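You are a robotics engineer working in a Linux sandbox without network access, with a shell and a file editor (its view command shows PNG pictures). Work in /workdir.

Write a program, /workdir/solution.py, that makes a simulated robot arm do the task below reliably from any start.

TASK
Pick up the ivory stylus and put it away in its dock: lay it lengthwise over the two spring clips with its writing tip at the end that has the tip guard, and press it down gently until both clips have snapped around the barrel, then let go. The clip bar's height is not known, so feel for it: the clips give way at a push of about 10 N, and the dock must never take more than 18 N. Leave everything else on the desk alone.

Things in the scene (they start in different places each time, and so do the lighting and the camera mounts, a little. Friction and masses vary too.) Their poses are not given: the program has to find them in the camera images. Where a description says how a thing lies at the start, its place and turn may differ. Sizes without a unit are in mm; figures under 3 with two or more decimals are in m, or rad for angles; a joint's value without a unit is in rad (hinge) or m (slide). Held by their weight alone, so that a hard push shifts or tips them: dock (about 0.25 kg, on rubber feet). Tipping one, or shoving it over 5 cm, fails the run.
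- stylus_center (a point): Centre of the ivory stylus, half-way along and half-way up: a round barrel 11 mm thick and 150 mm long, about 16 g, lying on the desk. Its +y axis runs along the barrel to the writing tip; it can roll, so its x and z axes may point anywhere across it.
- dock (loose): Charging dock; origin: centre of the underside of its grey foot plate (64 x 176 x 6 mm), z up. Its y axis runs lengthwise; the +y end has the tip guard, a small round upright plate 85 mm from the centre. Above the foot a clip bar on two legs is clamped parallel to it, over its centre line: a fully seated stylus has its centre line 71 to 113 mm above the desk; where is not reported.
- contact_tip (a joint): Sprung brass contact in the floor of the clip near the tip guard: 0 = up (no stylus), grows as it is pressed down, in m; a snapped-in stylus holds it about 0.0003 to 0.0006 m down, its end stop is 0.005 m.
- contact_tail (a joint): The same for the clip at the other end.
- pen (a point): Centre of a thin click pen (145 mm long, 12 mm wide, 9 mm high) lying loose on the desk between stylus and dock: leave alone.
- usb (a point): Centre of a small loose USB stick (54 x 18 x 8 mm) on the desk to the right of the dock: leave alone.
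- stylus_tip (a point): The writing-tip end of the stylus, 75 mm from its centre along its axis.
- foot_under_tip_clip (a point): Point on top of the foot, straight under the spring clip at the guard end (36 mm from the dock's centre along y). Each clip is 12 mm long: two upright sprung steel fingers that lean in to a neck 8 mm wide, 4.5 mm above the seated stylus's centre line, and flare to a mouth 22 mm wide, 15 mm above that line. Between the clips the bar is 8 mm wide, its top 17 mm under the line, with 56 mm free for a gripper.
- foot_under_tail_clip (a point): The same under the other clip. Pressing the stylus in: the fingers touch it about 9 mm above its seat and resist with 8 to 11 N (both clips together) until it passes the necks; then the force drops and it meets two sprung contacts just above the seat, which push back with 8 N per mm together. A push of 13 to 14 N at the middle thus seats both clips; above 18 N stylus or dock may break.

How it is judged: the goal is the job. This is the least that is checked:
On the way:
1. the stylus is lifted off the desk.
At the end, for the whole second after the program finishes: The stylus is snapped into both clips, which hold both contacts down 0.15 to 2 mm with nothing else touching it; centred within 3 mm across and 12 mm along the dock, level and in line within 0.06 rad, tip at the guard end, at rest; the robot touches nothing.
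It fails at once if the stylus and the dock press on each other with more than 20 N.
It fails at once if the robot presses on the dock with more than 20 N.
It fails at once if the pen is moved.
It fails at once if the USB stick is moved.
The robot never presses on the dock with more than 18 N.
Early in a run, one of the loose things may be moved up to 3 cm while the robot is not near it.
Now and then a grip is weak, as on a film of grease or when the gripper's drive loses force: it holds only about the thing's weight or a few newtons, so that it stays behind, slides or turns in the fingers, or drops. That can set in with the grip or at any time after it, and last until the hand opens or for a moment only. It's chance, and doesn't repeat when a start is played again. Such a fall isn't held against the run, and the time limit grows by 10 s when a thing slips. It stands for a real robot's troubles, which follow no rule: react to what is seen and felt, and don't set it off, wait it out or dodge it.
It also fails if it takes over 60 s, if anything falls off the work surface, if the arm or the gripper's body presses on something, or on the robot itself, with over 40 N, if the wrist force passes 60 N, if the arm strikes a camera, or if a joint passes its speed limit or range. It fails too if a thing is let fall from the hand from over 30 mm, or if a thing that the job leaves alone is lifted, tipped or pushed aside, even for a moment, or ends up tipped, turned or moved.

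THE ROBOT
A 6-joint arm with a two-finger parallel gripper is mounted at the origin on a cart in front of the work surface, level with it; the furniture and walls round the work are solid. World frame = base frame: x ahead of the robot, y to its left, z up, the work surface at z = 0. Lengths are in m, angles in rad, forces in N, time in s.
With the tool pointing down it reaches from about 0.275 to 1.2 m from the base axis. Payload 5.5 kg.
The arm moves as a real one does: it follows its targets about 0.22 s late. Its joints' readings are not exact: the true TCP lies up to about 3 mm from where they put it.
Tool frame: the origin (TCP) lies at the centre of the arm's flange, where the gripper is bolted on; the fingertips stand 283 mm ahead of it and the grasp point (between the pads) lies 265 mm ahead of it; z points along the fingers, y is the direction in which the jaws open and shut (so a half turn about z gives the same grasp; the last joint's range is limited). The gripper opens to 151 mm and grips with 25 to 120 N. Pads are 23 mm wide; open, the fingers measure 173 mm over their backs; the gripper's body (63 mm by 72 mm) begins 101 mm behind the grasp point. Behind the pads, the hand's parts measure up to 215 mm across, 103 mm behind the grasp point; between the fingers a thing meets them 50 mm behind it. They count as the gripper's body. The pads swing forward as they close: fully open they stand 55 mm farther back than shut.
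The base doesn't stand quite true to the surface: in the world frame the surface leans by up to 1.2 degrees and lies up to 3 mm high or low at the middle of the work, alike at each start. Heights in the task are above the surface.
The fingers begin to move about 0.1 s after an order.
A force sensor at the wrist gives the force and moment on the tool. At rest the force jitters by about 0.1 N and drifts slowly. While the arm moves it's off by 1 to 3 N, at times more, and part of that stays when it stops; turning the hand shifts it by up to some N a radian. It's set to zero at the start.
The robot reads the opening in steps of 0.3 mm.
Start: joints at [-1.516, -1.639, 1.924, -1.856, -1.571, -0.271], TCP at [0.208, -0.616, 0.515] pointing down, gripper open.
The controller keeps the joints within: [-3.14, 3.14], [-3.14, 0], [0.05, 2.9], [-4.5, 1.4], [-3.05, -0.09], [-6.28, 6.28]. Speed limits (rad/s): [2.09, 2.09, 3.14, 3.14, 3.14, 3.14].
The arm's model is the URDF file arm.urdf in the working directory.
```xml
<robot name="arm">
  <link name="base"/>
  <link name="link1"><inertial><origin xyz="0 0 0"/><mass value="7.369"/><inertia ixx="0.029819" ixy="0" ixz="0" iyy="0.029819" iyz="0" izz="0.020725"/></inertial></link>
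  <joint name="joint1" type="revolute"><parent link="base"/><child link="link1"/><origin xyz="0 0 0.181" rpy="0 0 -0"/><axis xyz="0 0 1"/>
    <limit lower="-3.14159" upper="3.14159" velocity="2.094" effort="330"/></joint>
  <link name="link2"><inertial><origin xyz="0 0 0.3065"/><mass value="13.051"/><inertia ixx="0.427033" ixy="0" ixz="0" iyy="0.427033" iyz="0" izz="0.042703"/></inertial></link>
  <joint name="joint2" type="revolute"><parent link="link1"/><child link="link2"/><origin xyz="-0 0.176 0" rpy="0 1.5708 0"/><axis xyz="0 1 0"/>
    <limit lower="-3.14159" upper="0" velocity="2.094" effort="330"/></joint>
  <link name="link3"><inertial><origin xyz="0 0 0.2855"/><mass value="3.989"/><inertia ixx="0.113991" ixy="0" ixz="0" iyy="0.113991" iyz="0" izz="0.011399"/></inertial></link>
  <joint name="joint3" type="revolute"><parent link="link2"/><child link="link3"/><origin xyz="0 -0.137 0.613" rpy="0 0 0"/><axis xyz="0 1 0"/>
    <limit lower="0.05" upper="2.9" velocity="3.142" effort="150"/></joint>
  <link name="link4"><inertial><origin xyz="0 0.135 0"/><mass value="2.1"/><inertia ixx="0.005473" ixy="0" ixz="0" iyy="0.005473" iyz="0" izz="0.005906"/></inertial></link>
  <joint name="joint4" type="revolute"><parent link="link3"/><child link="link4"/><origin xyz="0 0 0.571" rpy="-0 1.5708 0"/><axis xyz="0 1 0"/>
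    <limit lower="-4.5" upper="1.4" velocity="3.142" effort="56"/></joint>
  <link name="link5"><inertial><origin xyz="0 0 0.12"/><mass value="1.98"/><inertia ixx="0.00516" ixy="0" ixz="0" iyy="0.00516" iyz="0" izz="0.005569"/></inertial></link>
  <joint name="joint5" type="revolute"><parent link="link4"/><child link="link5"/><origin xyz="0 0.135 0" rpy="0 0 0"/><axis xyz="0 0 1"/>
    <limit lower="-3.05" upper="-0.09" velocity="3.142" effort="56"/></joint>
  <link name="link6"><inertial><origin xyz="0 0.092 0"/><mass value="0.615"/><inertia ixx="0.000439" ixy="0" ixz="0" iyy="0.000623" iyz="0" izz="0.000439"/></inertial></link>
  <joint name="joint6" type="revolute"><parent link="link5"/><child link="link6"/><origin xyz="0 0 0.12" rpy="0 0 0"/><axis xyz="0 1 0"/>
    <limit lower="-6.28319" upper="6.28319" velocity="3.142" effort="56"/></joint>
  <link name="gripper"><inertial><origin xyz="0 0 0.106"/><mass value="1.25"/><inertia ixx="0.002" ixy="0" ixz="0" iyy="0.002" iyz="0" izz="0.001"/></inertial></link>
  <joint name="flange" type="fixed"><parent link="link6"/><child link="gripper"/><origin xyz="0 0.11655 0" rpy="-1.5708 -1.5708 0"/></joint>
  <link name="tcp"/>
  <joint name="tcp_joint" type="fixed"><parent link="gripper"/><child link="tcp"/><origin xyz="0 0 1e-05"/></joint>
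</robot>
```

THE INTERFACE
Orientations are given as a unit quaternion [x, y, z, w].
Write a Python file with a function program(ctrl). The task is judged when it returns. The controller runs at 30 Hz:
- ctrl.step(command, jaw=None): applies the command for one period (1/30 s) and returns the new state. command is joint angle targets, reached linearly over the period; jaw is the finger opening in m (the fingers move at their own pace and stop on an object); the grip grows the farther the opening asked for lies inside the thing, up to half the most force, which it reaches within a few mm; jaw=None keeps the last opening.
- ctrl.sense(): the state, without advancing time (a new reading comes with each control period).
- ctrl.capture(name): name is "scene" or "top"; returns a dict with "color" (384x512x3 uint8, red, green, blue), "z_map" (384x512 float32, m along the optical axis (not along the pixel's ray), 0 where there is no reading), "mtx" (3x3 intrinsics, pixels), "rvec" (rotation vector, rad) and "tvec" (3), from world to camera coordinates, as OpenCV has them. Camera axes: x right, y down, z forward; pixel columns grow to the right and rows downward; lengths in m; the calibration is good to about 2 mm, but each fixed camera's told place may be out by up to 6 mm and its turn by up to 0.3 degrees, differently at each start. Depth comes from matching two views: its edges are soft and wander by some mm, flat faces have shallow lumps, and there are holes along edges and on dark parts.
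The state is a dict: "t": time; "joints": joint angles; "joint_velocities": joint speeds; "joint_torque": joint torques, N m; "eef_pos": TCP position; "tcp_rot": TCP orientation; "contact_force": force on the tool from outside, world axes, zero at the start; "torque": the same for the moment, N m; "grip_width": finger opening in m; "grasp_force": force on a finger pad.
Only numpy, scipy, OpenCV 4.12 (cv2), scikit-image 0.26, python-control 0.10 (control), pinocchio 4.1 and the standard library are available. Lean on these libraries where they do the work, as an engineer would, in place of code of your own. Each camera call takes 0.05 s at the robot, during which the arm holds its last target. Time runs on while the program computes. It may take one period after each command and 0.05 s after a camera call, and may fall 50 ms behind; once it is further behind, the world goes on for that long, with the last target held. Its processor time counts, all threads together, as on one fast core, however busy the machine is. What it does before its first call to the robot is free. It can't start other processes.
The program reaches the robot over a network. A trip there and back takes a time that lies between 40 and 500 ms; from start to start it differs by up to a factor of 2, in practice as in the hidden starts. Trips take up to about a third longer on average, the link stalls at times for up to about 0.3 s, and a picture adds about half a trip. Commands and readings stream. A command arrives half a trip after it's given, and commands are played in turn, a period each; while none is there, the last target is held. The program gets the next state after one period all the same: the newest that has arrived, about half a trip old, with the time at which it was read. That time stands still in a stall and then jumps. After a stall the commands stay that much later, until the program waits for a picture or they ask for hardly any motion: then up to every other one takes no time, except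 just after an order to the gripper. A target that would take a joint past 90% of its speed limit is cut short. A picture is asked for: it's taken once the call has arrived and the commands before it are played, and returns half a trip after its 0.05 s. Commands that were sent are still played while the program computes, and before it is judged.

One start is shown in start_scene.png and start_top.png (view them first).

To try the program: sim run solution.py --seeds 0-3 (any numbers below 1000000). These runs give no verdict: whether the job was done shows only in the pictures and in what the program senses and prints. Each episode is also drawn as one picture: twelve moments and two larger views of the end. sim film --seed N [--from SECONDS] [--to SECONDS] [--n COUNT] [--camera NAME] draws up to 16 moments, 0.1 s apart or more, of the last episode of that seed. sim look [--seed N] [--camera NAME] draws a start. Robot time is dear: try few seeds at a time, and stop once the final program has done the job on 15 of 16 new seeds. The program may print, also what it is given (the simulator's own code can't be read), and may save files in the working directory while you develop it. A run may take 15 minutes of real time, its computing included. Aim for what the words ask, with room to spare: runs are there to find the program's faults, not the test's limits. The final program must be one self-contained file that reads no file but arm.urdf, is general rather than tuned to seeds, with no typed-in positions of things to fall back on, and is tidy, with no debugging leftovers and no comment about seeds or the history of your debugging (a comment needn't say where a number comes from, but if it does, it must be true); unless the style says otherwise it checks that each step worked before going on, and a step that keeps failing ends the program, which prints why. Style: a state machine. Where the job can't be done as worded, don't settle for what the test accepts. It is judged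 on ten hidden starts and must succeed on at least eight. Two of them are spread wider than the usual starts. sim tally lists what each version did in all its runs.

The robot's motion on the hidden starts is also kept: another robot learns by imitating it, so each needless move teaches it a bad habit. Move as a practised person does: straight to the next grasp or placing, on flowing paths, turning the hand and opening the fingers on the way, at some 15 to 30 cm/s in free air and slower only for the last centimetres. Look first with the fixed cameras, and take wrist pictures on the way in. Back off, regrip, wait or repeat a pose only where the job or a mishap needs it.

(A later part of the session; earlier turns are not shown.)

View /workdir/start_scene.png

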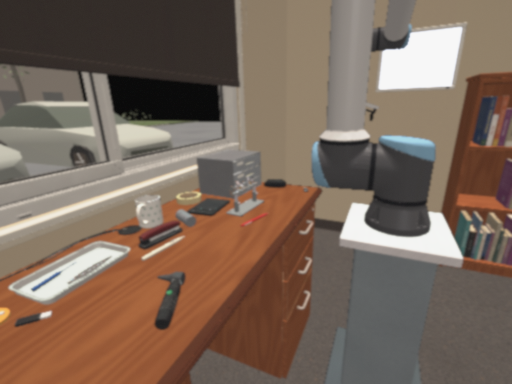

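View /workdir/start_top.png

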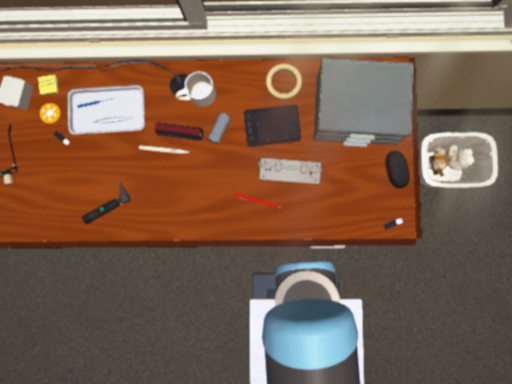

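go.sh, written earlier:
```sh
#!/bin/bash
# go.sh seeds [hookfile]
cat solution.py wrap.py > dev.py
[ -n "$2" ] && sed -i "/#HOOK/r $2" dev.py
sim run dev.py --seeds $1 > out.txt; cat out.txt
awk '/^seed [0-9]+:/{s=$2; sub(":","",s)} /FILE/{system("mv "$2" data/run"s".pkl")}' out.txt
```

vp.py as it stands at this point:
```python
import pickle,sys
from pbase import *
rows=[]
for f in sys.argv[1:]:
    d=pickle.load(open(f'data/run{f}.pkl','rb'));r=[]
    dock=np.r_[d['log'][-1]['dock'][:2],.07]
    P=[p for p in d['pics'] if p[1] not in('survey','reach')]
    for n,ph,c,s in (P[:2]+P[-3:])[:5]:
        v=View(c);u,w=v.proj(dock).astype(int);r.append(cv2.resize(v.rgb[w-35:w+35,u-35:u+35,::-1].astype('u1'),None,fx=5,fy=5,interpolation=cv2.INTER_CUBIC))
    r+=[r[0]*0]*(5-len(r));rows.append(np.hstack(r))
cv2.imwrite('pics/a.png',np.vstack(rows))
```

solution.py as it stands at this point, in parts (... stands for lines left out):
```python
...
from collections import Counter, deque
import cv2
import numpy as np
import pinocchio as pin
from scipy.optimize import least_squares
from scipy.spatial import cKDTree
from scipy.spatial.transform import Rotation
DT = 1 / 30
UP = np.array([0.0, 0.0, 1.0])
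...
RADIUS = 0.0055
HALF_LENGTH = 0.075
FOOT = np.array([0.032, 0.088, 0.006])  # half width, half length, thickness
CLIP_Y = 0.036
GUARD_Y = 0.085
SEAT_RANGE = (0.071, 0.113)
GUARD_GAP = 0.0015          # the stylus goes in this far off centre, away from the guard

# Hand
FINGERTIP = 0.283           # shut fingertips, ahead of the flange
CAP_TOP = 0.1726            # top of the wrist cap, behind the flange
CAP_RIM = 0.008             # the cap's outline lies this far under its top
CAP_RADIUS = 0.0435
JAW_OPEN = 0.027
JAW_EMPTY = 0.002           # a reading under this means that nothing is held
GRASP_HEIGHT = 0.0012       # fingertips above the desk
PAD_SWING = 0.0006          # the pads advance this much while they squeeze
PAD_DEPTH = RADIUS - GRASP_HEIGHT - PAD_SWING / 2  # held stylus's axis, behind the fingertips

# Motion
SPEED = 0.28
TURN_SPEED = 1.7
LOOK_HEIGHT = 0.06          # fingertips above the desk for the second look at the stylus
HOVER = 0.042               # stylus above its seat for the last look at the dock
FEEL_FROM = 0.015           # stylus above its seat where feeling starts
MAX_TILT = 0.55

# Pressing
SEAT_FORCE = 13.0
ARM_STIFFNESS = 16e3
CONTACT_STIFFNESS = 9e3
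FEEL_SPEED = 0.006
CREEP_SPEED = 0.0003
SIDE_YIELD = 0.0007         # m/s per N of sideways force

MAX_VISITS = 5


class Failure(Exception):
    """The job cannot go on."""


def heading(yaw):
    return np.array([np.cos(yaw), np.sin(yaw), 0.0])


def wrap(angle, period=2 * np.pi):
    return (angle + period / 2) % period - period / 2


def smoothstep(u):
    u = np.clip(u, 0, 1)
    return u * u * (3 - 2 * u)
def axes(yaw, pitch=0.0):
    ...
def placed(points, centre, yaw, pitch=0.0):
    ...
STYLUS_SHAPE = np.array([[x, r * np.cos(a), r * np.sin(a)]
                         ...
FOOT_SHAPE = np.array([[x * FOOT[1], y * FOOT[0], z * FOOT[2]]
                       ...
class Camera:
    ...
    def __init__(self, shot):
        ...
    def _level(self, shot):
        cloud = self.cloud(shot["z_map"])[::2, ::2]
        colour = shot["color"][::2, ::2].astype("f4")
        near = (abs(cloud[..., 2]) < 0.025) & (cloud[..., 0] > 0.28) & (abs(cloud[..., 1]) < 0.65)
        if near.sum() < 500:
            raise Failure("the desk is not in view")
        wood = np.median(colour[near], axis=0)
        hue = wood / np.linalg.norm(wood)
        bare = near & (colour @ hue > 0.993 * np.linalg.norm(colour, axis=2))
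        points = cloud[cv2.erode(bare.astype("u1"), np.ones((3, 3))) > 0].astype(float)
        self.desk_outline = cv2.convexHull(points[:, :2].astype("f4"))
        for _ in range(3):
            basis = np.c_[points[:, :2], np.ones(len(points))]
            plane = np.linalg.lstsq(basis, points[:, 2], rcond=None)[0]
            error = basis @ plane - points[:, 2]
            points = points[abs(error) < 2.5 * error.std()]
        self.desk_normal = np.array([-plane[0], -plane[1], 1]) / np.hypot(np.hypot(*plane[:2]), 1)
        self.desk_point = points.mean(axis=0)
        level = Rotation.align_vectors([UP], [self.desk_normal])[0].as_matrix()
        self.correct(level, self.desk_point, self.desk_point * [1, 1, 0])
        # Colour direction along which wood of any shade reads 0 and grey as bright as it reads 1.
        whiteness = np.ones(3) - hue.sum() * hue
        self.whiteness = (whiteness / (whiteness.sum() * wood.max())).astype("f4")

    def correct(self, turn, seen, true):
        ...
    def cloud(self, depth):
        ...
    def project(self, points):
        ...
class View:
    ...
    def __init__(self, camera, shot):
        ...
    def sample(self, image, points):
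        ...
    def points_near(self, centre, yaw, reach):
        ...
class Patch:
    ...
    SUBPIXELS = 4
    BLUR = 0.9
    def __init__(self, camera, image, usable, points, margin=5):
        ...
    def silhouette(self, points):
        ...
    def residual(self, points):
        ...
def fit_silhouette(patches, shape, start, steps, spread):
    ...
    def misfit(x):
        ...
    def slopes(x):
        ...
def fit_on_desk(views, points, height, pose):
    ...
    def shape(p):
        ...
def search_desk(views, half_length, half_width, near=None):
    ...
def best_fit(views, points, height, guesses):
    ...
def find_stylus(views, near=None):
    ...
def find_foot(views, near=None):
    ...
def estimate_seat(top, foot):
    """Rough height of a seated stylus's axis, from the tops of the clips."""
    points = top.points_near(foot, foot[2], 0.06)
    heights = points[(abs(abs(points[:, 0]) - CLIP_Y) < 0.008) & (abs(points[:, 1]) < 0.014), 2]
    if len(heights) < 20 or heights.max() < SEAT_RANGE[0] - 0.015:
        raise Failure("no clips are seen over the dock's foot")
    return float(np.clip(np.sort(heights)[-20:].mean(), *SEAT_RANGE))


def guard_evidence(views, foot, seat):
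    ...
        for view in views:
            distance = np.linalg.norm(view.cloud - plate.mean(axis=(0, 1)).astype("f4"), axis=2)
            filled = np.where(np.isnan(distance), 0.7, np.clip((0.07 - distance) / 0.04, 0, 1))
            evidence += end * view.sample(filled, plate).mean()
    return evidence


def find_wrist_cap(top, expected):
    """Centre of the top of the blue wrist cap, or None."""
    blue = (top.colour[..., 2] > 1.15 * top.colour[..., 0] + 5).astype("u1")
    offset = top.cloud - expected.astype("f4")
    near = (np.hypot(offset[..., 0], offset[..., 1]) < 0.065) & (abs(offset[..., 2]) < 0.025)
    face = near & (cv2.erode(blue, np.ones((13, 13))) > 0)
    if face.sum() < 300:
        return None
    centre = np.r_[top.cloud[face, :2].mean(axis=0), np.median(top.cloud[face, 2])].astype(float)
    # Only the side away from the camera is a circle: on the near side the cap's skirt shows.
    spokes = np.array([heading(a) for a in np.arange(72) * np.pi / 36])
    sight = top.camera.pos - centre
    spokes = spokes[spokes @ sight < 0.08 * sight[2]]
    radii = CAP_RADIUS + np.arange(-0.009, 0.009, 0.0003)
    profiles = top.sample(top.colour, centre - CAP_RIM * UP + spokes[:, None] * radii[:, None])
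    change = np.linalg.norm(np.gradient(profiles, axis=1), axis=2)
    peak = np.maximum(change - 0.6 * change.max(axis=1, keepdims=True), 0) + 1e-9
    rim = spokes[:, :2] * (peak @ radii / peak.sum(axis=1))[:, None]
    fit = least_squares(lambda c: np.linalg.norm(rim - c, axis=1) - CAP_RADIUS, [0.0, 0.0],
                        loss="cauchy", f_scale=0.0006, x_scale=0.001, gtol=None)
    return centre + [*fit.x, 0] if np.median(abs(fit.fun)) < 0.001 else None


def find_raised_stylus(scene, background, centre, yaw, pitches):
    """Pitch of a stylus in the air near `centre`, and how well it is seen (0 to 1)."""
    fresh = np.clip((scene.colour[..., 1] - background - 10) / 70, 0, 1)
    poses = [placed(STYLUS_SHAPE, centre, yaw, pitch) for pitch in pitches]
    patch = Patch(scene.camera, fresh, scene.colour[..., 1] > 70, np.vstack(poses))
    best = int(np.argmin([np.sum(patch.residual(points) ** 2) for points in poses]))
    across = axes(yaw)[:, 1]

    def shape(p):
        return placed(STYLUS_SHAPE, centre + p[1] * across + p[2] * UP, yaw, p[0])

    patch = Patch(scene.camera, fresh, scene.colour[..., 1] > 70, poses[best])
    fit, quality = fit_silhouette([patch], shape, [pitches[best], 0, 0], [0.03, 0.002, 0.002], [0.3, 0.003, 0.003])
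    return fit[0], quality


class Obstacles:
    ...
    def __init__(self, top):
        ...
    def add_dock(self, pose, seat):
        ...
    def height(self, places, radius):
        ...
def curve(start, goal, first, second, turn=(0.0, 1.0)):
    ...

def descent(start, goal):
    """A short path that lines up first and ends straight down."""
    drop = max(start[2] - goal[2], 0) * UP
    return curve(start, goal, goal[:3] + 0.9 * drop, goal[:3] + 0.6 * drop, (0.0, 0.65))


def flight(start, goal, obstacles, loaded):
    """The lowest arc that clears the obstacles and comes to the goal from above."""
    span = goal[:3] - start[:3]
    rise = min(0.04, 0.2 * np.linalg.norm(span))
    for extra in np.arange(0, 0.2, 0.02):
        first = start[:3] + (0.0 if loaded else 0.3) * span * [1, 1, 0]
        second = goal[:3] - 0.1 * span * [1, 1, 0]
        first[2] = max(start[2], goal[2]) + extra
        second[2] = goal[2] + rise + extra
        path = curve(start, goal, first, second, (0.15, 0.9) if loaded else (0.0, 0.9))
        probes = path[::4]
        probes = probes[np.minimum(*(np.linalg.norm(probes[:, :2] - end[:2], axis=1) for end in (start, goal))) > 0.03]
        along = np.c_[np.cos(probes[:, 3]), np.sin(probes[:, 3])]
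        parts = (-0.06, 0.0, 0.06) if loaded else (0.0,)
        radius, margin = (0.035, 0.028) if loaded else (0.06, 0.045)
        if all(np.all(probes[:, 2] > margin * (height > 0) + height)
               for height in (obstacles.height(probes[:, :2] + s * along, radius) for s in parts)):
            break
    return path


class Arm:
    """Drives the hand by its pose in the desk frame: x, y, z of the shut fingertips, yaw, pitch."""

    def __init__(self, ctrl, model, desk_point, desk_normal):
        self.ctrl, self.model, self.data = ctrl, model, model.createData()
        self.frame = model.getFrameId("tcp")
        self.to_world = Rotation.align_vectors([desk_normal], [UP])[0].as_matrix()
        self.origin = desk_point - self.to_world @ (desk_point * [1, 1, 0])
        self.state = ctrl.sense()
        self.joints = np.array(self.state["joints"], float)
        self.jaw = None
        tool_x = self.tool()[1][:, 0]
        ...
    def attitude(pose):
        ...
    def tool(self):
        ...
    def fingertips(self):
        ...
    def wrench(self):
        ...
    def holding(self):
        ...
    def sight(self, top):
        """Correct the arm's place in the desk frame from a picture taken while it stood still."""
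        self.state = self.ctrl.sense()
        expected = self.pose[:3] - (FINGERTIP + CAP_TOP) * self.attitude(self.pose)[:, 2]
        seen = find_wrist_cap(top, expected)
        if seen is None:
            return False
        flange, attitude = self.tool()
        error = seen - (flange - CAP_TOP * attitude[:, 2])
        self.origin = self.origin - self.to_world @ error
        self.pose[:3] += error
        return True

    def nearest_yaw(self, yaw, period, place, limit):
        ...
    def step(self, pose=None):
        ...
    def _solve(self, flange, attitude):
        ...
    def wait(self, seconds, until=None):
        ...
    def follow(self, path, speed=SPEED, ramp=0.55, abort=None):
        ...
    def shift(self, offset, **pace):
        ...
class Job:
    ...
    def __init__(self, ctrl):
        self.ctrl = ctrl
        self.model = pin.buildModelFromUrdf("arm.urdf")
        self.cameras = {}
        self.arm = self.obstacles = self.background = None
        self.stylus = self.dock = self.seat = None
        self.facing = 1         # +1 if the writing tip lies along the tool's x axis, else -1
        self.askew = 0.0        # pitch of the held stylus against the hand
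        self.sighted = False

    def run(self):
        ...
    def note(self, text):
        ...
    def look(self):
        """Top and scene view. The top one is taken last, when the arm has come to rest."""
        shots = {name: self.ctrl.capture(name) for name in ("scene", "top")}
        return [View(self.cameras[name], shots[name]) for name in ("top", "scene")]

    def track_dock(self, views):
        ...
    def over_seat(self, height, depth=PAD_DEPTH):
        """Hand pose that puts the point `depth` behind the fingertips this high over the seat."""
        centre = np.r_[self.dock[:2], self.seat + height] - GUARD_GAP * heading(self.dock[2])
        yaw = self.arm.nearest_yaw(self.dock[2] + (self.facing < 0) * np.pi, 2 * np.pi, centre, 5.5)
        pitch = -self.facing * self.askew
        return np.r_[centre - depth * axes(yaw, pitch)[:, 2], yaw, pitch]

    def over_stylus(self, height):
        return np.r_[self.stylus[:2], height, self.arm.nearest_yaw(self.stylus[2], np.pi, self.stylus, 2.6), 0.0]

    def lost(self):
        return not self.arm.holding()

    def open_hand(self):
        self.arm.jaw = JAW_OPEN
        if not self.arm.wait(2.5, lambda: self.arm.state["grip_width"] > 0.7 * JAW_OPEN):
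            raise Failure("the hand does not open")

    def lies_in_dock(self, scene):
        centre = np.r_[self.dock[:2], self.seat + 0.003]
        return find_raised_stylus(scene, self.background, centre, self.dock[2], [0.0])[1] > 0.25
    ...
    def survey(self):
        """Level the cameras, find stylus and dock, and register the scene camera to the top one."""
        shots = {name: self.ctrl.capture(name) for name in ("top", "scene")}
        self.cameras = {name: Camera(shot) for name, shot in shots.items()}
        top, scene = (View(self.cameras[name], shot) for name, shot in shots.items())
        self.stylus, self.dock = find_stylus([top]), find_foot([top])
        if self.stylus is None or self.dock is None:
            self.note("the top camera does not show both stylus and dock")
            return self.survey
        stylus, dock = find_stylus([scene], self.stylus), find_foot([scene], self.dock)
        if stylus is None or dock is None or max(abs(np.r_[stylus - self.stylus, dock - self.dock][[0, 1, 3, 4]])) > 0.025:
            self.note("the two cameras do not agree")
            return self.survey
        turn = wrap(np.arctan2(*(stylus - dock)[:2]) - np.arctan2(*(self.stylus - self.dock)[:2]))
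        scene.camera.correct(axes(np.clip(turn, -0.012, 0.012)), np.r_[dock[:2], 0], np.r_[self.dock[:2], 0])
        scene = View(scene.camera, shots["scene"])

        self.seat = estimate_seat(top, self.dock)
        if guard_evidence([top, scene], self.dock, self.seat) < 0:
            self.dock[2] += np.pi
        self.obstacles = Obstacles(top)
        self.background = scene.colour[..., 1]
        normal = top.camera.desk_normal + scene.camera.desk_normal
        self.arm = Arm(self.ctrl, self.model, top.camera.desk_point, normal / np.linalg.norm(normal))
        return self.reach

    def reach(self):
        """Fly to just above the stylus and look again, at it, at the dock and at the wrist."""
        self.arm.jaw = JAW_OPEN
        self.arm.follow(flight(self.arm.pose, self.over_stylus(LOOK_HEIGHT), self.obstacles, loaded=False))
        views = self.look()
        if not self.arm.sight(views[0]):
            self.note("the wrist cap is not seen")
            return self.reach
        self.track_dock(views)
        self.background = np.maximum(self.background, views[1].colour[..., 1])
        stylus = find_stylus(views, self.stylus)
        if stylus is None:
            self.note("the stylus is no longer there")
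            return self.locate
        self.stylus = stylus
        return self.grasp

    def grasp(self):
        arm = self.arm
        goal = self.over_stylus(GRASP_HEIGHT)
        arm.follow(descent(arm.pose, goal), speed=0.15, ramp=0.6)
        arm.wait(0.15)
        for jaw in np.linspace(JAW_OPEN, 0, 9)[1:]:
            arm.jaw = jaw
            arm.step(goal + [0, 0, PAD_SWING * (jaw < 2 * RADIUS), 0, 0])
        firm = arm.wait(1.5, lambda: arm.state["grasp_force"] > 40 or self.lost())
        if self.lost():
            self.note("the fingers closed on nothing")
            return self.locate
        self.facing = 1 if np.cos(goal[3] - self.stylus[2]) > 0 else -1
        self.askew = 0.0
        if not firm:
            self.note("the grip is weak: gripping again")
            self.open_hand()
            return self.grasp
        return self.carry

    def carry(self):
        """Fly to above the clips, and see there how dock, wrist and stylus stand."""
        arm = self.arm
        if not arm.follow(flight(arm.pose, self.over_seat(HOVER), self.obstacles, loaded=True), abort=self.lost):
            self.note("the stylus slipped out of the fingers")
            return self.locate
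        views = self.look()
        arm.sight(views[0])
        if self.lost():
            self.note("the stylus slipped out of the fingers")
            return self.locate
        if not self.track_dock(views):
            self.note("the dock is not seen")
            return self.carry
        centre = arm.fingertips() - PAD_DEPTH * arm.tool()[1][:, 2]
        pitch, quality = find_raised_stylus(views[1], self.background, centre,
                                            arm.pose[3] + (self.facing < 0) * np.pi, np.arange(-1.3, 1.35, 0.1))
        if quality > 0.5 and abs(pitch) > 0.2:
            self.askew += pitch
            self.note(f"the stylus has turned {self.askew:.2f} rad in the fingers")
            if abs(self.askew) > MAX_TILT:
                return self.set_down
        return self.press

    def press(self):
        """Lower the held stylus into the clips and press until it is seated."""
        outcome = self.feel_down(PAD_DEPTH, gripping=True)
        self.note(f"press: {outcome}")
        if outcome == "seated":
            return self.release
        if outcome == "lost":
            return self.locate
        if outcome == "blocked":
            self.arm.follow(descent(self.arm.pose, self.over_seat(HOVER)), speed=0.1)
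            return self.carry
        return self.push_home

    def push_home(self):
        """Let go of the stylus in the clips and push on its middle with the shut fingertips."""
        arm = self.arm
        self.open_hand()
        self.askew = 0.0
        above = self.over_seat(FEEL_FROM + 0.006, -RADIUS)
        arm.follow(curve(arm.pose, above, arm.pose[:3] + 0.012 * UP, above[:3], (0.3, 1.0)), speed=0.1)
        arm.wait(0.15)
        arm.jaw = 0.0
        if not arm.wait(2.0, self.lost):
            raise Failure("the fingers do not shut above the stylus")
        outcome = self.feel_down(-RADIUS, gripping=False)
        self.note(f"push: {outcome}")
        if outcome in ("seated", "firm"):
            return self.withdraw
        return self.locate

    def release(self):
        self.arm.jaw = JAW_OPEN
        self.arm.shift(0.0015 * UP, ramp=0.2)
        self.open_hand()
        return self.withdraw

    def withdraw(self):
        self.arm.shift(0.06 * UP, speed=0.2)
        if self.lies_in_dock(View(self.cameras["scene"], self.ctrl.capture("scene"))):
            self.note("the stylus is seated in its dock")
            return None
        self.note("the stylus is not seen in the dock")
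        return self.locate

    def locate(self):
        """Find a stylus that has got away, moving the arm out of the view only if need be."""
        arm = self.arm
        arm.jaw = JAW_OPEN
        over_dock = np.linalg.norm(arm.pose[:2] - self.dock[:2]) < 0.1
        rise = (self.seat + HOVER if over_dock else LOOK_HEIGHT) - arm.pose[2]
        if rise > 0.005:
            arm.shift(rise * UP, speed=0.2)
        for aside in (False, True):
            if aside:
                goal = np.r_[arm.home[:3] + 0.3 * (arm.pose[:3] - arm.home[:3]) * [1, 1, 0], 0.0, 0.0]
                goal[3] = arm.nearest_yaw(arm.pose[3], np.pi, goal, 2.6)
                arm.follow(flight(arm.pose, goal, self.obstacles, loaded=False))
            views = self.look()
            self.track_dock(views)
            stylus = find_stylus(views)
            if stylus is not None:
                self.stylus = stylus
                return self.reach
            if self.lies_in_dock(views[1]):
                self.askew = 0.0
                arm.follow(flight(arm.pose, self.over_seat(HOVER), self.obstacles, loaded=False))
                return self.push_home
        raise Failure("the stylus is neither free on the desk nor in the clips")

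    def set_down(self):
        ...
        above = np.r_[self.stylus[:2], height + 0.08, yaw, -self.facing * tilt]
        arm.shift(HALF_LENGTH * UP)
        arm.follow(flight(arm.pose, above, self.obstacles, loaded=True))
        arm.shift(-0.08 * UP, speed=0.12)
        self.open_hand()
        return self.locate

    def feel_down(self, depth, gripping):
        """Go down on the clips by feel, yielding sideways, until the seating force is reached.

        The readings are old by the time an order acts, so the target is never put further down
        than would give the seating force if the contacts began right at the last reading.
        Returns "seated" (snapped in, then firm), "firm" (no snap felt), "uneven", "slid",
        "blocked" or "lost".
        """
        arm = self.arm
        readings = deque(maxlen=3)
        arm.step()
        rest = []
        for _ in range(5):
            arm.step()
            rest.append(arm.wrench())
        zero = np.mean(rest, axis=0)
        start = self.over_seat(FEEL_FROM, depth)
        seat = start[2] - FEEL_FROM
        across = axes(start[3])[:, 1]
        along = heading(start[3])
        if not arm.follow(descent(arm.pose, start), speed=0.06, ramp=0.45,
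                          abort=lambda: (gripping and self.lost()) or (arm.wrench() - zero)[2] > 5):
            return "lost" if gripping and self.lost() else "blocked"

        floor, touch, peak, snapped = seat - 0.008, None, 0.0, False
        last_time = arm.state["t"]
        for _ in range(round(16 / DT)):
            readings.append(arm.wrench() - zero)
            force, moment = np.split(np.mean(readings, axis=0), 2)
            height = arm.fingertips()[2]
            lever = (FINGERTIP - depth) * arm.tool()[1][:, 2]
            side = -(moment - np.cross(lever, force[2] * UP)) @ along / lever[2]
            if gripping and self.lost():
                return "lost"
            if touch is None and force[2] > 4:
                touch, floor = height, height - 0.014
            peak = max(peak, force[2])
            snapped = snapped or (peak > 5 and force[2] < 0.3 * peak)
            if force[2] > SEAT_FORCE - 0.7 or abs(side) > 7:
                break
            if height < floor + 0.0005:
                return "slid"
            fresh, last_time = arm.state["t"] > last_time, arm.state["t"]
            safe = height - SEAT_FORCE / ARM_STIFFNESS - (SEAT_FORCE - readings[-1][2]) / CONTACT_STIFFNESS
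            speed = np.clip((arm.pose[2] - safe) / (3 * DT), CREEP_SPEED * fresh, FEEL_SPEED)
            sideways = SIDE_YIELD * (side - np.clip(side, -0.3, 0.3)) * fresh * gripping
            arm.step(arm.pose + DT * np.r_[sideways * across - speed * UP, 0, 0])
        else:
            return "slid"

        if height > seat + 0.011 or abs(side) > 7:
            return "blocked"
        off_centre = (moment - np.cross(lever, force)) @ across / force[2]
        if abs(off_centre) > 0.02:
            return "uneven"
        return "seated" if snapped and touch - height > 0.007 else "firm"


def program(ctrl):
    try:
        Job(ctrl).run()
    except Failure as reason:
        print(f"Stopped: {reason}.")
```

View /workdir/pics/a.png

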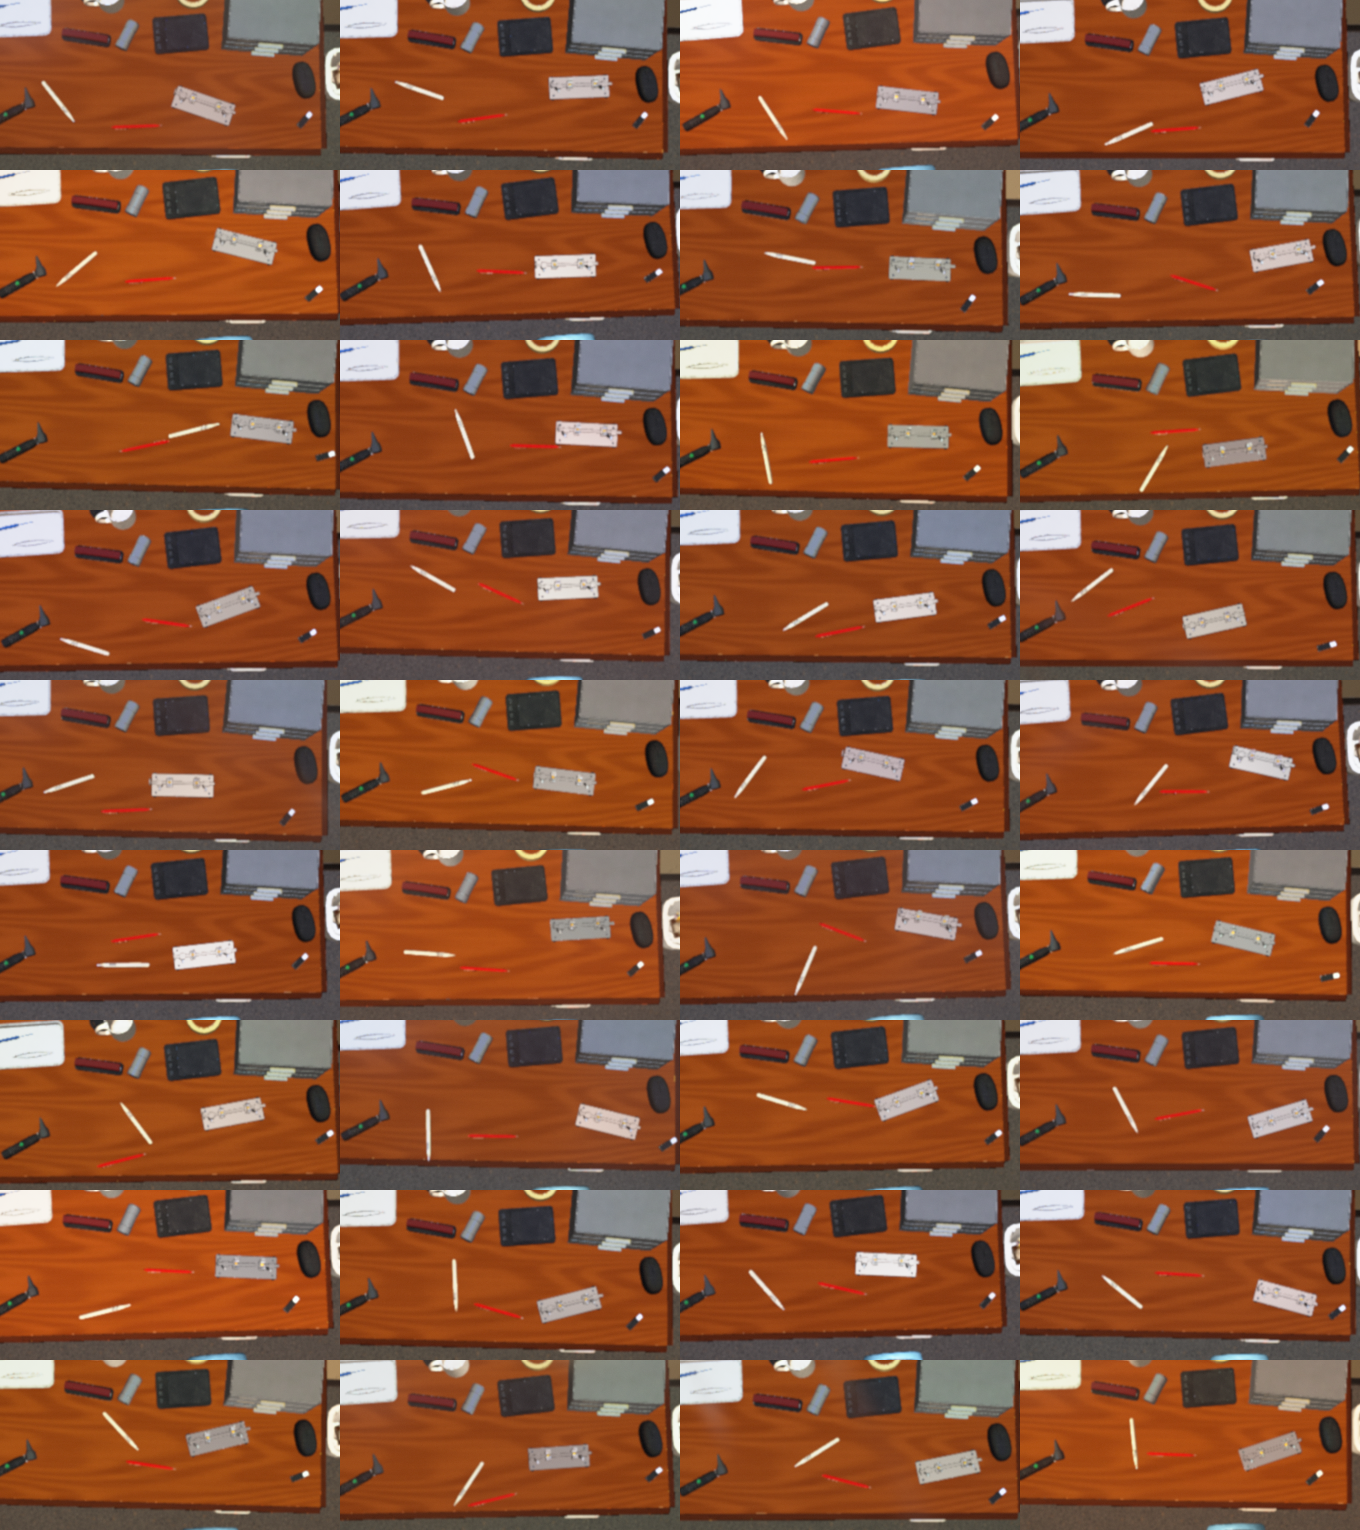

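```bash
cd /workdir; python - <<'E'
s=open('solution.py').read()
def rep(a,b):
    global s
    assert s.count(a)==1,a
    s=s.replace(a,b)
def block(a,b,new):
    global s
    i=s.index(a);j=s.index(b,i);s=s[:i]+new+s[j:]
block('# Hand\n','class Failure','''# Hand
FINGERTIP = 0.283           # shut fingertips, ahead of the flange
SENSOR = 0.11655            # moments are given about a point this far behind the flange
CAP_TOP = 0.1707            # top of the wrist cap, behind the flange
CAP_RIM = 0.008             # the cap's outline is read this far under its top ...
CAP_OUTLINE = (0.0256, 0.021, 0.04626)  # ... where its radius is this polynomial of the sight line's slope
PAD_HALF_WIDTH = 0.0115
FINGER_THICKNESS = 0.011
JAW_OPEN = 0.026
JAW_NARROW = 0.019
JAW_EMPTY = 0.002           # a reading under this means that nothing is held
GRASP_HEIGHT = 0.0016       # shut fingertips above the desk
PAD_SWING = 0.0006          # the pads advance this much while they squeeze
PAD_DEPTH = RADIUS - GRASP_HEIGHT - PAD_SWING  # held stylus's axis, behind the shut fingertips

# Motion
SPEED = 0.28
TURN_SPEED = 1.7
ARM_LAG = 0.22
LOOK_HEIGHT = 0.06          # fingertips above the desk for the second look at the stylus
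HOVER = 0.042               # stylus above its seat for the last look at the dock
FEEL_FROM = 0.014           # stylus above its seat where feeling starts
MAX_TILT = 0.55

# Pressing
SEAT_FORCE = 13.3
ARM_STIFFNESS = 13e3
CONTACT_STIFFNESS = 8e3     # the two sprung contacts
HARD_STIFFNESS = 30e3       # anything else that the stylus may meet
FEEL_SPEED = 0.006
CREEP_SPEED = 0.0004
FLARE_SPEED = 0.003         # sideways, off a flare that is touched on one side only
SIDE_YIELD = 0.00025        # m/s per N of sideways force, between the clips' fingers

MAX_VISITS = 5


''')
rep('''        hue = wood / np.linalg.norm(wood)
''','''        self.hue = hue = wood / np.linalg.norm(wood)
''')
rep("np.sort(heights)[-20:].mean(), *SEAT","np.sort(heights)[-20:].mean() - 0.0015, *SEAT")
rep("def find_wrist_cap(top, expected):","def find_wrist_cap(top, expected, link):")
rep('"""Centre of the top of the blue wrist cap, or None."""','"""Centre of the top of the blue wrist cap, or None. `link` points along the wrist\'s link."""')
block("    # Only the side away","def find_raised",'''    # The outline is read on the side away from the camera, and not where the link joins.
    spokes = np.array([heading(a) for a in np.arange(90) * np.pi / 45])
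    sight = top.camera.pos - centre
    spokes = spokes[(spokes @ sight < 0.05 * sight[2]) & (spokes @ link < 0.64)]
    outline = np.polyval(CAP_OUTLINE, spokes @ sight / sight[2])
    for _ in range(2):
        radii = outline[:, None] + np.arange(-0.0119, 0.007, 0.0002)
        profiles = top.sample(top.colour, centre - CAP_RIM * UP + spokes[:, None] * radii[..., None])
        # The background's share of each sample, whatever the shading of the cap's rounded edge.
        cap, beyond = profiles[:, :10].mean(axis=1), profiles[:, -6:].mean(axis=1)
        beyond -= cap * (np.sum(cap * beyond, axis=1) / np.sum(cap * cap, axis=1))[:, None]
        contrast = np.linalg.norm(beyond, axis=1)
        inside = np.einsum("src,sc->sr", profiles, beyond) < 0.5 * contrast[:, None] ** 2
        excess, good = 0.2 * inside.sum(axis=1) - 12, contrast > 12  # in mm
        if good.sum() < 15:
            return None
        fit = least_squares(lambda c: (spokes[:, :2] @ c - excess)[good], [0.0, 0.0], loss="cauchy", f_scale=0.4)
        centre[:2] += fit.x / 1000
    return centre if np.median(abs(fit.fun)) < 1 else None


def choose_grip(views, stylus):
    """Place along the stylus and opening at which the fingers keep clear of its neighbours."""
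    body = placed(STYLUS_SHAPE, [*stylus[:2], RADIUS], stylus[2])
    clutter = []
    for view in views:
        own = np.zeros(view.clear.shape, "u1")
        cv2.fillConvexPoly(own, cv2.convexHull(np.round(view.camera.project(body)).astype("i4")), 1)
        wood = view.colour @ view.camera.hue > 0.988 * np.linalg.norm(view.colour, axis=2)
        clutter.append(view.clear & ~wood & (cv2.dilate(own, np.ones((5, 5))) == 0))

    def crowding(grip):
        offset, jaw = grip
        length, width = PAD_HALF_WIDTH + 0.004, jaw / 2 + FINGER_THICKNESS + 0.004
        along, across = np.meshgrid(np.arange(-length, length, 0.001), np.arange(-width, width, 0.001))
        footprint = placed(np.dstack([along + offset, across, 0 * along]), [*stylus[:2], RADIUS], stylus[2])
        return sum(view.sample(image, footprint).sum() for view, image in zip(views, clutter))

    grips = [(0.0, JAW_OPEN)] + [(offset, JAW_NARROW) for offset in (0.0, 0.005, -0.005, 0.01, -0.01)]
    return min(grips, key=lambda grip: crowding(grip) + 1000 * abs(grip[0]) + 3 * (grip[1] < JAW_OPEN))


''')
block("def flight(","class Arm",'''def flight(start, goal, obstacles, loaded):
    """The lowest arc that clears the obstacles and comes to the goal from above."""
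    span = goal[:3] - start[:3]
    rise = min(0.04, 0.2 * np.linalg.norm(span))
    # Discs (place along the tool's x axis, radius) that cover the fingers and what they carry.
    discs = [(0.0, 0.04), (-0.055, 0.03), (0.055, 0.03)] if loaded else [(0.0, 0.06)]
    margin = 0.025 if loaded else 0.045
    arcs = []
    for extra in np.arange(0, 0.16, 0.02):
        first = start[:3] + (0.0 if loaded else 0.3) * span * [1, 1, 0]
        second = goal[:3] - 0.1 * span * [1, 1, 0]
        first[2] = max(start[2], goal[2]) + extra
        second[2] = goal[2] + rise + extra
        path = curve(start, goal, first, second, (0.15, 0.9) if loaded else (0.0, 0.9))
        probes = path[::3]
        shortfall = 0.0
        for offset, radius in discs:
            places = probes[:, :2] + offset * np.c_[np.cos(probes[:, 3]), np.sin(probes[:, 3])]
            under_way = np.minimum(*(np.linalg.norm(places - places[end], axis=1) for end in (0, -1))) > 0.02
            heights = obstacles.height(places, radius)
            shortfall = np.max(heights + margin - probes[:, 2], where=under_way & (heights > 0), initial=shortfall)
        if shortfall == 0:
            return path
        arcs.append((shortfall + 0.1 * extra, path))
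    return min(arcs, key=lambda arc: arc[0])[1]


''')
rep("        seen = find_wrist_cap(top, expected)","        seen = find_wrist_cap(top, expected, -heading(self.joints[0]))")
rep('''        self.askew = 0.0        # pitch of the held stylus against the hand
        self.sighted = False
''','''        self.askew = 0.0        # pitch of the held stylus against the hand
        self.offset = 0.0       # place of the grip, from the stylus's centre towards its tip
''')
rep('''        """Top and scene view. The top one is taken last, when the arm has come to rest."""
''','''        """Top and scene view, once the arm has caught up with its target."""
        self.arm.wait(ARM_LAG)
''')
rep("- GUARD_GAP * heading(self.dock[2])","+ (self.offset - GUARD_GAP) * heading(self.dock[2])")
rep('''        return np.r_[self.stylus[:2], height, self.arm.nearest_yaw(self.stylus[2], np.pi, self.stylus, 2.6), 0.0]''',
'''        place = np.r_[self.stylus[:2], height] + self.offset * heading(self.stylus[2])
        return np.r_[place, self.arm.nearest_yaw(self.stylus[2], np.pi, place, 2.6), 0.0]''')
rep('''    def open_hand(self):
        self.arm.jaw = JAW_OPEN
        if not self.arm.wait(2.5, lambda: self.arm.state["grip_width"] > 0.7 * JAW_OPEN):''','''    def open_hand(self, jaw=JAW_OPEN):
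        self.arm.jaw = jaw
        if not self.arm.wait(2.5, lambda: self.arm.state["grip_width"] > 2 * RADIUS + 0.004):''')
rep('''        if stylus is None or dock is None or max(abs(np.r_[stylus - self.stylus, dock - self.dock][[0, 1, 3, 4]])) > 0.025:
            self.note("the two cameras do not agree")
            return self.survey
        turn = wrap(np.arctan2(*(stylus - dock)[:2]) - np.arctan2(*(self.stylus - self.dock)[:2]))
        scene.camera.correct(axes(np.clip(turn, -0.012, 0.012)), np.r_[dock[:2], 0], np.r_[self.dock[:2], 0])
''','''        if dock is None:
            self.note("the scene camera does not show the dock")
            return self.survey
        turn = 0.0
        if stylus is not None:
            by_scene, by_top = (stylus - dock)[:2], (self.stylus - self.dock)[:2]
            if np.linalg.norm(by_scene - by_top) > 0.009:
                self.note("something moved between the two pictures")
                return self.survey
            turn = wrap(np.arctan2(*by_scene) - np.arctan2(*by_top))
        scene.camera.correct(axes(np.clip(turn, -0.012, 0.012)), np.r_[dock[:2], 0], np.r_[self.dock[:2], 0])
''')
rep('''        self.stylus = stylus
        return self.grasp
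''','''        self.stylus = stylus
        self.offset, self.arm.jaw = choose_grip(views, stylus)
        return self.grasp
''')
block("    def grasp(self):","    def carry",'''    def grasp(self):
        """Go down round the barrel and squeeze it."""
        arm = self.arm
        goal, opening = self.over_stylus(GRASP_HEIGHT), arm.jaw
        arm.follow(descent(arm.pose, goal), speed=0.15, ramp=0.6)
        arm.wait(0.15)
        for jaw in np.r_[np.linspace(opening, 2 * RADIUS, 6)[1:], np.linspace(2 * RADIUS, 0, 8)[1:]]:
            arm.jaw = jaw
            arm.step(goal + [0, 0, PAD_SWING * (jaw <= 2 * RADIUS), 0, 0])
        closed = arm.wait(1.5, lambda: arm.state["grip_width"] < 2 * RADIUS + 0.001)
        firm = closed and arm.wait(0.7, lambda: arm.state["grasp_force"] > 35 or self.lost())
        if self.lost() or not closed:
            self.note("the fingers did not close on the stylus")
            return self.locate
        if not firm:
            self.note("the grip is weak: gripping again")
            self.open_hand(opening)
            return self.grasp
        self.facing = 1 if np.cos(goal[3] - self.stylus[2]) > 0 else -1
        self.askew = 0.0
        return self.carry

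''')
rep('''        centre = arm.fingertips() - PAD_DEPTH * arm.tool()[1][:, 2]
        pitch, quality = find_raised_stylus(views[1], self.background, centre,
                                            arm.pose[3] + (self.facing < 0) * np.pi, np.arange(-1.3, 1.35, 0.1))
        if quality > 0.5 and abs(pitch) > 0.2:''','''        yaw = arm.pose[3] + (self.facing < 0) * np.pi
        centre = arm.fingertips() - PAD_DEPTH * arm.tool()[1][:, 2] - self.offset * heading(yaw)
        pitch, quality = find_raised_stylus(views[1], self.background, centre, yaw, np.arange(-1.3, 1.35, 0.1))
        if quality > 0.4 and abs(pitch) > 0.14:''')
block("    def press(self):","    def release",'''    def press(self):
        """Lower the held stylus into the clips and press until it is seated."""
        arm = self.arm
        start = self.over_seat(FEEL_FROM)
        zero = self.approach(start, gripping=True)
        for _ in range(4):
            outcome, side = self.feel_down(start[2] - FEEL_FROM, zero, gripping=True)
            self.note(f"press: {outcome}")
            if outcome != "caught":
                break
            arm.shift(0.0025 * UP + np.sign(side) * 0.002 * axes(start[3])[:, 1], ramp=0.25)
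            arm.wait(1.0, lambda: (arm.wrench() - zero)[2] < 3)
        if outcome == "seated":
            return self.release
        if outcome == "lost":
            return self.locate
        if outcome in ("blocked", "caught"):
            arm.shift((HOVER - FEEL_FROM) * UP, speed=0.1)
            return self.carry
        return self.push_home

    def push_home(self):
        """Let go of the stylus in the clips and push on its middle with the shut fingertips."""
        arm = self.arm
        self.open_hand()
        self.askew = self.offset = 0.0
        above = self.over_seat(FEEL_FROM + 0.004, -RADIUS)
        arm.follow(curve(arm.pose, above, arm.pose[:3] + 0.012 * UP, above[:3], (0.3, 1.0)), speed=0.1)
        arm.wait(ARM_LAG)
        arm.jaw = 0.0
        if not arm.wait(2.0, self.lost):
            raise Failure("the fingers do not shut above the stylus")
        start = self.over_seat(FEEL_FROM - 0.002, -RADIUS)
        zero = self.approach(start, gripping=False)
        outcome, _ = self.feel_down(start[2] - (FEEL_FROM - 0.002), zero, gripping=False)
        self.note(f"push: {outcome}")
        return self.withdraw if outcome == "seated" else self.locate

''')
rep('''    def release(self):
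''','''    def release(self):
        """Ease off the push and open the fingers."""
''')
rep('''    def withdraw(self):
''','''    def withdraw(self):
        """Rise clear of the dock and see that the stylus has stayed in it."""
''')
rep('''                self.askew = 0.0
                arm.follow(''','''                self.askew = self.offset = 0.0
                arm.follow(''')
block("    def feel_down","def program",'''    # Feeling for the seat

    def approach(self, start, gripping):
        """Come down to where feeling starts; returns the force sensor's reading without contact."""
        arm, readings = self.arm, []

        def trouble():
            readings.append(arm.wrench())
            return (gripping and self.lost()) or readings[-1][2] - readings[0][2] > 3

        arm.follow(descent(arm.pose, start), speed=0.06, ramp=0.45, abort=trouble)
        return np.mean(readings[:7], axis=0)

    def feel_down(self, seat, zero, gripping):
        """Go down by feel to the seating force; `seat` is the fingertips' expected height there.

        The readings are old by the time an order acts, so the target is never put further down
        than would give the seating force if a contact began right at the last reading.
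        Returns the last sideways force after one of these outcomes:
        seated, unsure (firm, but not as two snapped clips are), slid (nothing firm was met),
        caught (on a clip's flare), blocked (well above the clips), lost (the hand is empty).
        """
        arm = self.arm
        along, across = axes(arm.pose[3]).T[:2]
        readings = deque(maxlen=3)
        floor = seat + 0.002 if gripping else seat - 0.007
        touch, peak, giving, snapped = None, 0.0, False, False
        last_time = arm.state["t"]
        for _ in range(round(15 / DT)):
            readings.append(arm.wrench() - zero)
            force, moment = np.split(np.mean(readings, axis=0), 2)
            push, height = force[2], arm.fingertips()[2]
            lever = (SENSOR + FINGERTIP - PAD_DEPTH * gripping) * arm.tool()[1][:, 2]
            side = -(moment - np.cross(lever, push * UP)) @ along / lever[2]
            if gripping and self.lost():
                return "lost", side
            if push > SEAT_FORCE - 1.1 or abs(side) > 7:
                break
            if height < floor:
                return "slid", side

            if not giving:  # the clips give way when a push is borne over some travel
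                touch = None if push < 3.5 else touch or height
                giving = touch is not None and touch - height > 0.001
                floor = min(floor, touch - 0.012) if touch else floor
            peak = max(peak, push)
            snapped = snapped or (giving and peak > 5 and push < 0.3 * peak)

            stiffness = CONTACT_STIFFNESS if giving else HARD_STIFFNESS
            safe = height - SEAT_FORCE / ARM_STIFFNESS - (SEAT_FORCE - readings[-1][2]) / stiffness
            room = arm.pose[2] - safe
            down = np.clip(room / (2 * DT), CREEP_SPEED if room > -0.0002 else -FEEL_SPEED, FEEL_SPEED)
            sideways = SIDE_YIELD * (side - np.clip(side, -0.3, 0.3))
            if not giving and abs(side) > max(0.6, 0.6 * push):
                down, sideways = 0.0, FLARE_SPEED * np.sign(side)
            if arm.state["t"] == last_time:  # no news over the link
                down = sideways = 0.0
            last_time = arm.state["t"]
            arm.step(arm.pose + DT * np.r_[gripping * sideways * across - down * UP, 0, 0])
        else:
            return "slid", side

        if not gripping:
            return ("seated" if height < seat + 0.005 or snapped else "blocked"), side
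        if not snapped and height > seat + 0.007 and abs(side) > 1.5:
            return "caught", side
        if height > seat + 0.017:
            return "blocked", side
        off_centre = (moment - np.cross(lever, force)) @ across / push - self.facing * self.offset
        return ("seated" if snapped and touch - height > 0.007 and abs(off_centre) < 0.02 else "unsure"), side


''')
open('solution.py','w').write(s)
s=open('wrap.py').read().replace("    #HOOK","""    _c=choose_grip
    def cg(*a):
        r=_c(*a); print('        grip',r); return r
    g['choose_grip']=cg
    #HOOK""");open('wrap.py','w').write(s)
E
cat > sm.py <<'E'
import pickle,numpy as np,sys
for f in sys.argv[1:]:
    d=pickle.load(open(f'data/run{f}.pkl','rb'));A=d['log'];L=[s for s in A if s['ph'] in('press','release')]
    if not L:continue
    z=np.mean([s['w'] for s in L[:7]],0);y=L[0]['dock'][2];ac=np.array([-np.sin(y),np.cos(y),0]);o=np.r_[L[0]['dock'][:2],L[0]['seat']]
    F=np.array([s['w']-z for s in L]);T=np.array([s['tip']-o for s in L]);t=np.array([s['t'] for s in L]);k=np.argmax(F[:,2]>4);e=F[:,2].argmax();m=k+F[k:max(e,k+1),2].argmin()
    G=[s for s in A if s['ph'] in('grasp','carry')];g0=G[0]['w'];Tp=np.array([s['tip'] for s in A]);tt=np.array([s['t'] for s in A]);v=np.linalg.norm(Tp[6:]-Tp[:-6],axis=1)/np.maximum(tt[6:]-tt[:-6],.1)
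    print(f,'touch z %.1f t %.1f neck %.1f min %.1f end z %.1f Fmax %.1f side max %.1f across %.1f dur %.1f | graspF %.1f minGrip %.0f vmax %.2f zmax %.3f'%(T[k,2]*1e3,t[k]-t[0],F[k:m+1,2].max(),F[m,2],T[e,2]*1e3,np.linalg.norm(F[:,:3],axis=1).max(),abs(F[:,3:]@np.array([ac[1],-ac[0],0])).max()/.396,T[m]@ac*1e3,t[-1]-t[0],max((s['w']-g0)[2] for s in G),min(s['grasp_force'] for s in A if s['ph'] in('carry','press')),v.max(),max(s['tip'][2] for s in A if s['ph']=='carry')))
E
./go.sh 2,119,108,103 | grep -v FILE; python sm.py 2 119 108 103
```

```text
seed 2: ran (27.91 s, 0.38 s of it while the program computed)
  peaks (forces smoothed over 0.04 s; joint_speed as a share of its limit): {'wrist_N': 12.58, 'joint_speed': 0.35}
  printed:
      0.0 s  survey
      0.8 s  reach
            sight True [2.2 2.6 2.5] stylus [0.473 0.31  3.796] dock [ 0.522 -0.089  1.284] seat 0.0964
      5.9 s  the dock has moved
            grip (0.0, 0.026)
      6.0 s  grasp
      7.7 s  carry
            sight True [ 0.4 -1.  -1. ] stylus [0.474 0.31  3.796] dock [ 0.531 -0.062  1.284] seat 0.0964
            raised 0.004 q0.67
     11.5 s  press
     17.0 s  press: slid
     17.0 s  push_home
     25.3 s  push: seated
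     25.3 s  withdraw
            raised -0.016 q0.66
     26.5 s  the stylus is seated in its dock
seed 119: ran (20.31 s, 0.54 s of it while the program computed)
  peaks (forces smoothed over 0.04 s; joint_speed as a share of its limit): {'wrist_N': 13.25, 'joint_speed': 0.36}
  printed:
      0.0 s  survey
      0.9 s  reach
            sight True [ 0.3  8.  -1. ] stylus [0.45  0.243 2.438] dock [ 0.506 -0.079  1.318] seat 0.1047
            grip (0.01, 0.019)
      5.5 s  grasp
      7.3 s  carry
            sight True [ 0.7 -2.2 -1.3] stylus [0.434 0.229 2.419] dock [ 0.506 -0.079  1.318] seat 0.1047
            raised -0.013 q0.68
     10.2 s  press
     17.4 s  press: seated
     17.4 s  release
     17.8 s  withdraw
            raised -0.005 q0.75
     18.9 s  the stylus is seated in its dock
seed 108: ran (40.19 s, 1.23 s of it while the program computed)
  peaks (forces smoothed over 0.04 s; joint_speed as a share of its limit): {'wrist_N': 1.37, 'joint_speed': 0.31}
  printed:
      0.0 s  survey
      0.7 s  reach
            sight True [ 1.8 -2.2 -0.8] stylus [0.479 0.081 4.984] dock [ 0.488 -0.113  1.466] seat 0.0810
      4.8 s  the stylus is no longer there
      4.8 s  locate
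            raised 0.000 q0.00
      9.0 s  reach
            sight True [-2.   0.1  0.3] stylus [0.457 0.07  4.984] dock [ 0.488 -0.113  1.466] seat 0.0810
     12.3 s  the stylus is no longer there
     12.3 s  locate
            raised 0.000 q-0.00
     16.5 s  reach
            sight True [ 0.1 -0.   0. ] stylus [0.457 0.07  4.984] dock [ 0.488 -0.113  1.466] seat 0.0810
     19.7 s  the stylus is no longer there
     19.7 s  locate
            raised -0.014 q0.02
     23.9 s  reach
            sight True [0. 0. 0.] stylus [0.457 0.07  4.984] dock [ 0.488 -0.113  1.466] seat 0.0810
     27.1 s  the stylus is no longer there
     27.1 s  locate
            raised -0.010 q0.01
     31.3 s  reach
            sight True [-0.  -0.   0.2] stylus [0.457 0.07  4.984] dock [ 0.488 -0.113  1.466] seat 0.0810
     34.6 s  the stylus is no longer there
     34.6 s  locate
            raised -0.011 q0.01
    Stopped the step 'reach' keeps failing
seed 103: ran (17.92 s, 0.33 s of it while the program computed)
  peaks (forces smoothed over 0.04 s; joint_speed as a share of its limit): {'wrist_N': 13.38, 'joint_speed': 0.45}
  printed:
      0.0 s  survey
      0.6 s  reach
            sight True [-3.6 11.8 -0.3] stylus [0.372 0.315 1.994] dock [0.51  0.018 1.826] seat 0.1056
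      5.3 s  the dock has moved
            grip (0.0, 0.026)
      5.3 s  grasp
      7.0 s  carry
            sight True [ 2.6  0.9 -1. ] stylus [0.371 0.316 1.994] dock [0.525 0.039 1.824] seat 0.1056
            raised 0.017 q0.55
      9.7 s  press
     15.2 s  press: seated
     15.2 s  release
     15.5 s  withdraw
            raised 0.082 q0.76
     16.6 s  the stylus is seated in its dock
seed 2 drawn, picture: /workdir/pics/film_19_2.png
seed 103 drawn, picture: /workdir/pics/film_19_103.png
seed 108 drawn, picture: /workdir/pics/film_19_108.png
seed 119 drawn, picture: /workdir/pics/film_19_119.png
4 run
2 touch z 37.7 t 0.0 neck 0.4 min -0.6 end z 2.7 Fmax 1.1 side max 0.6 across 0.1 dur 5.5 | graspF 14.8 minGrip 4 vmax 0.27 zmax 0.149
119 touch z 4.2 t 3.8 neck 8.7 min -1.9 end z -6.1 Fmax 13.7 side max 2.9 across -1.1 dur 7.6 | graspF 16.5 minGrip 52 vmax 0.28 zmax 0.157
103 touch z 6.9 t 2.6 neck 8.3 min -2.1 end z -3.3 Fmax 13.6 side max 2.1 across 0.5 dur 5.8 | graspF 15.3 minGrip 49 vmax 0.28 zmax 0.157
```

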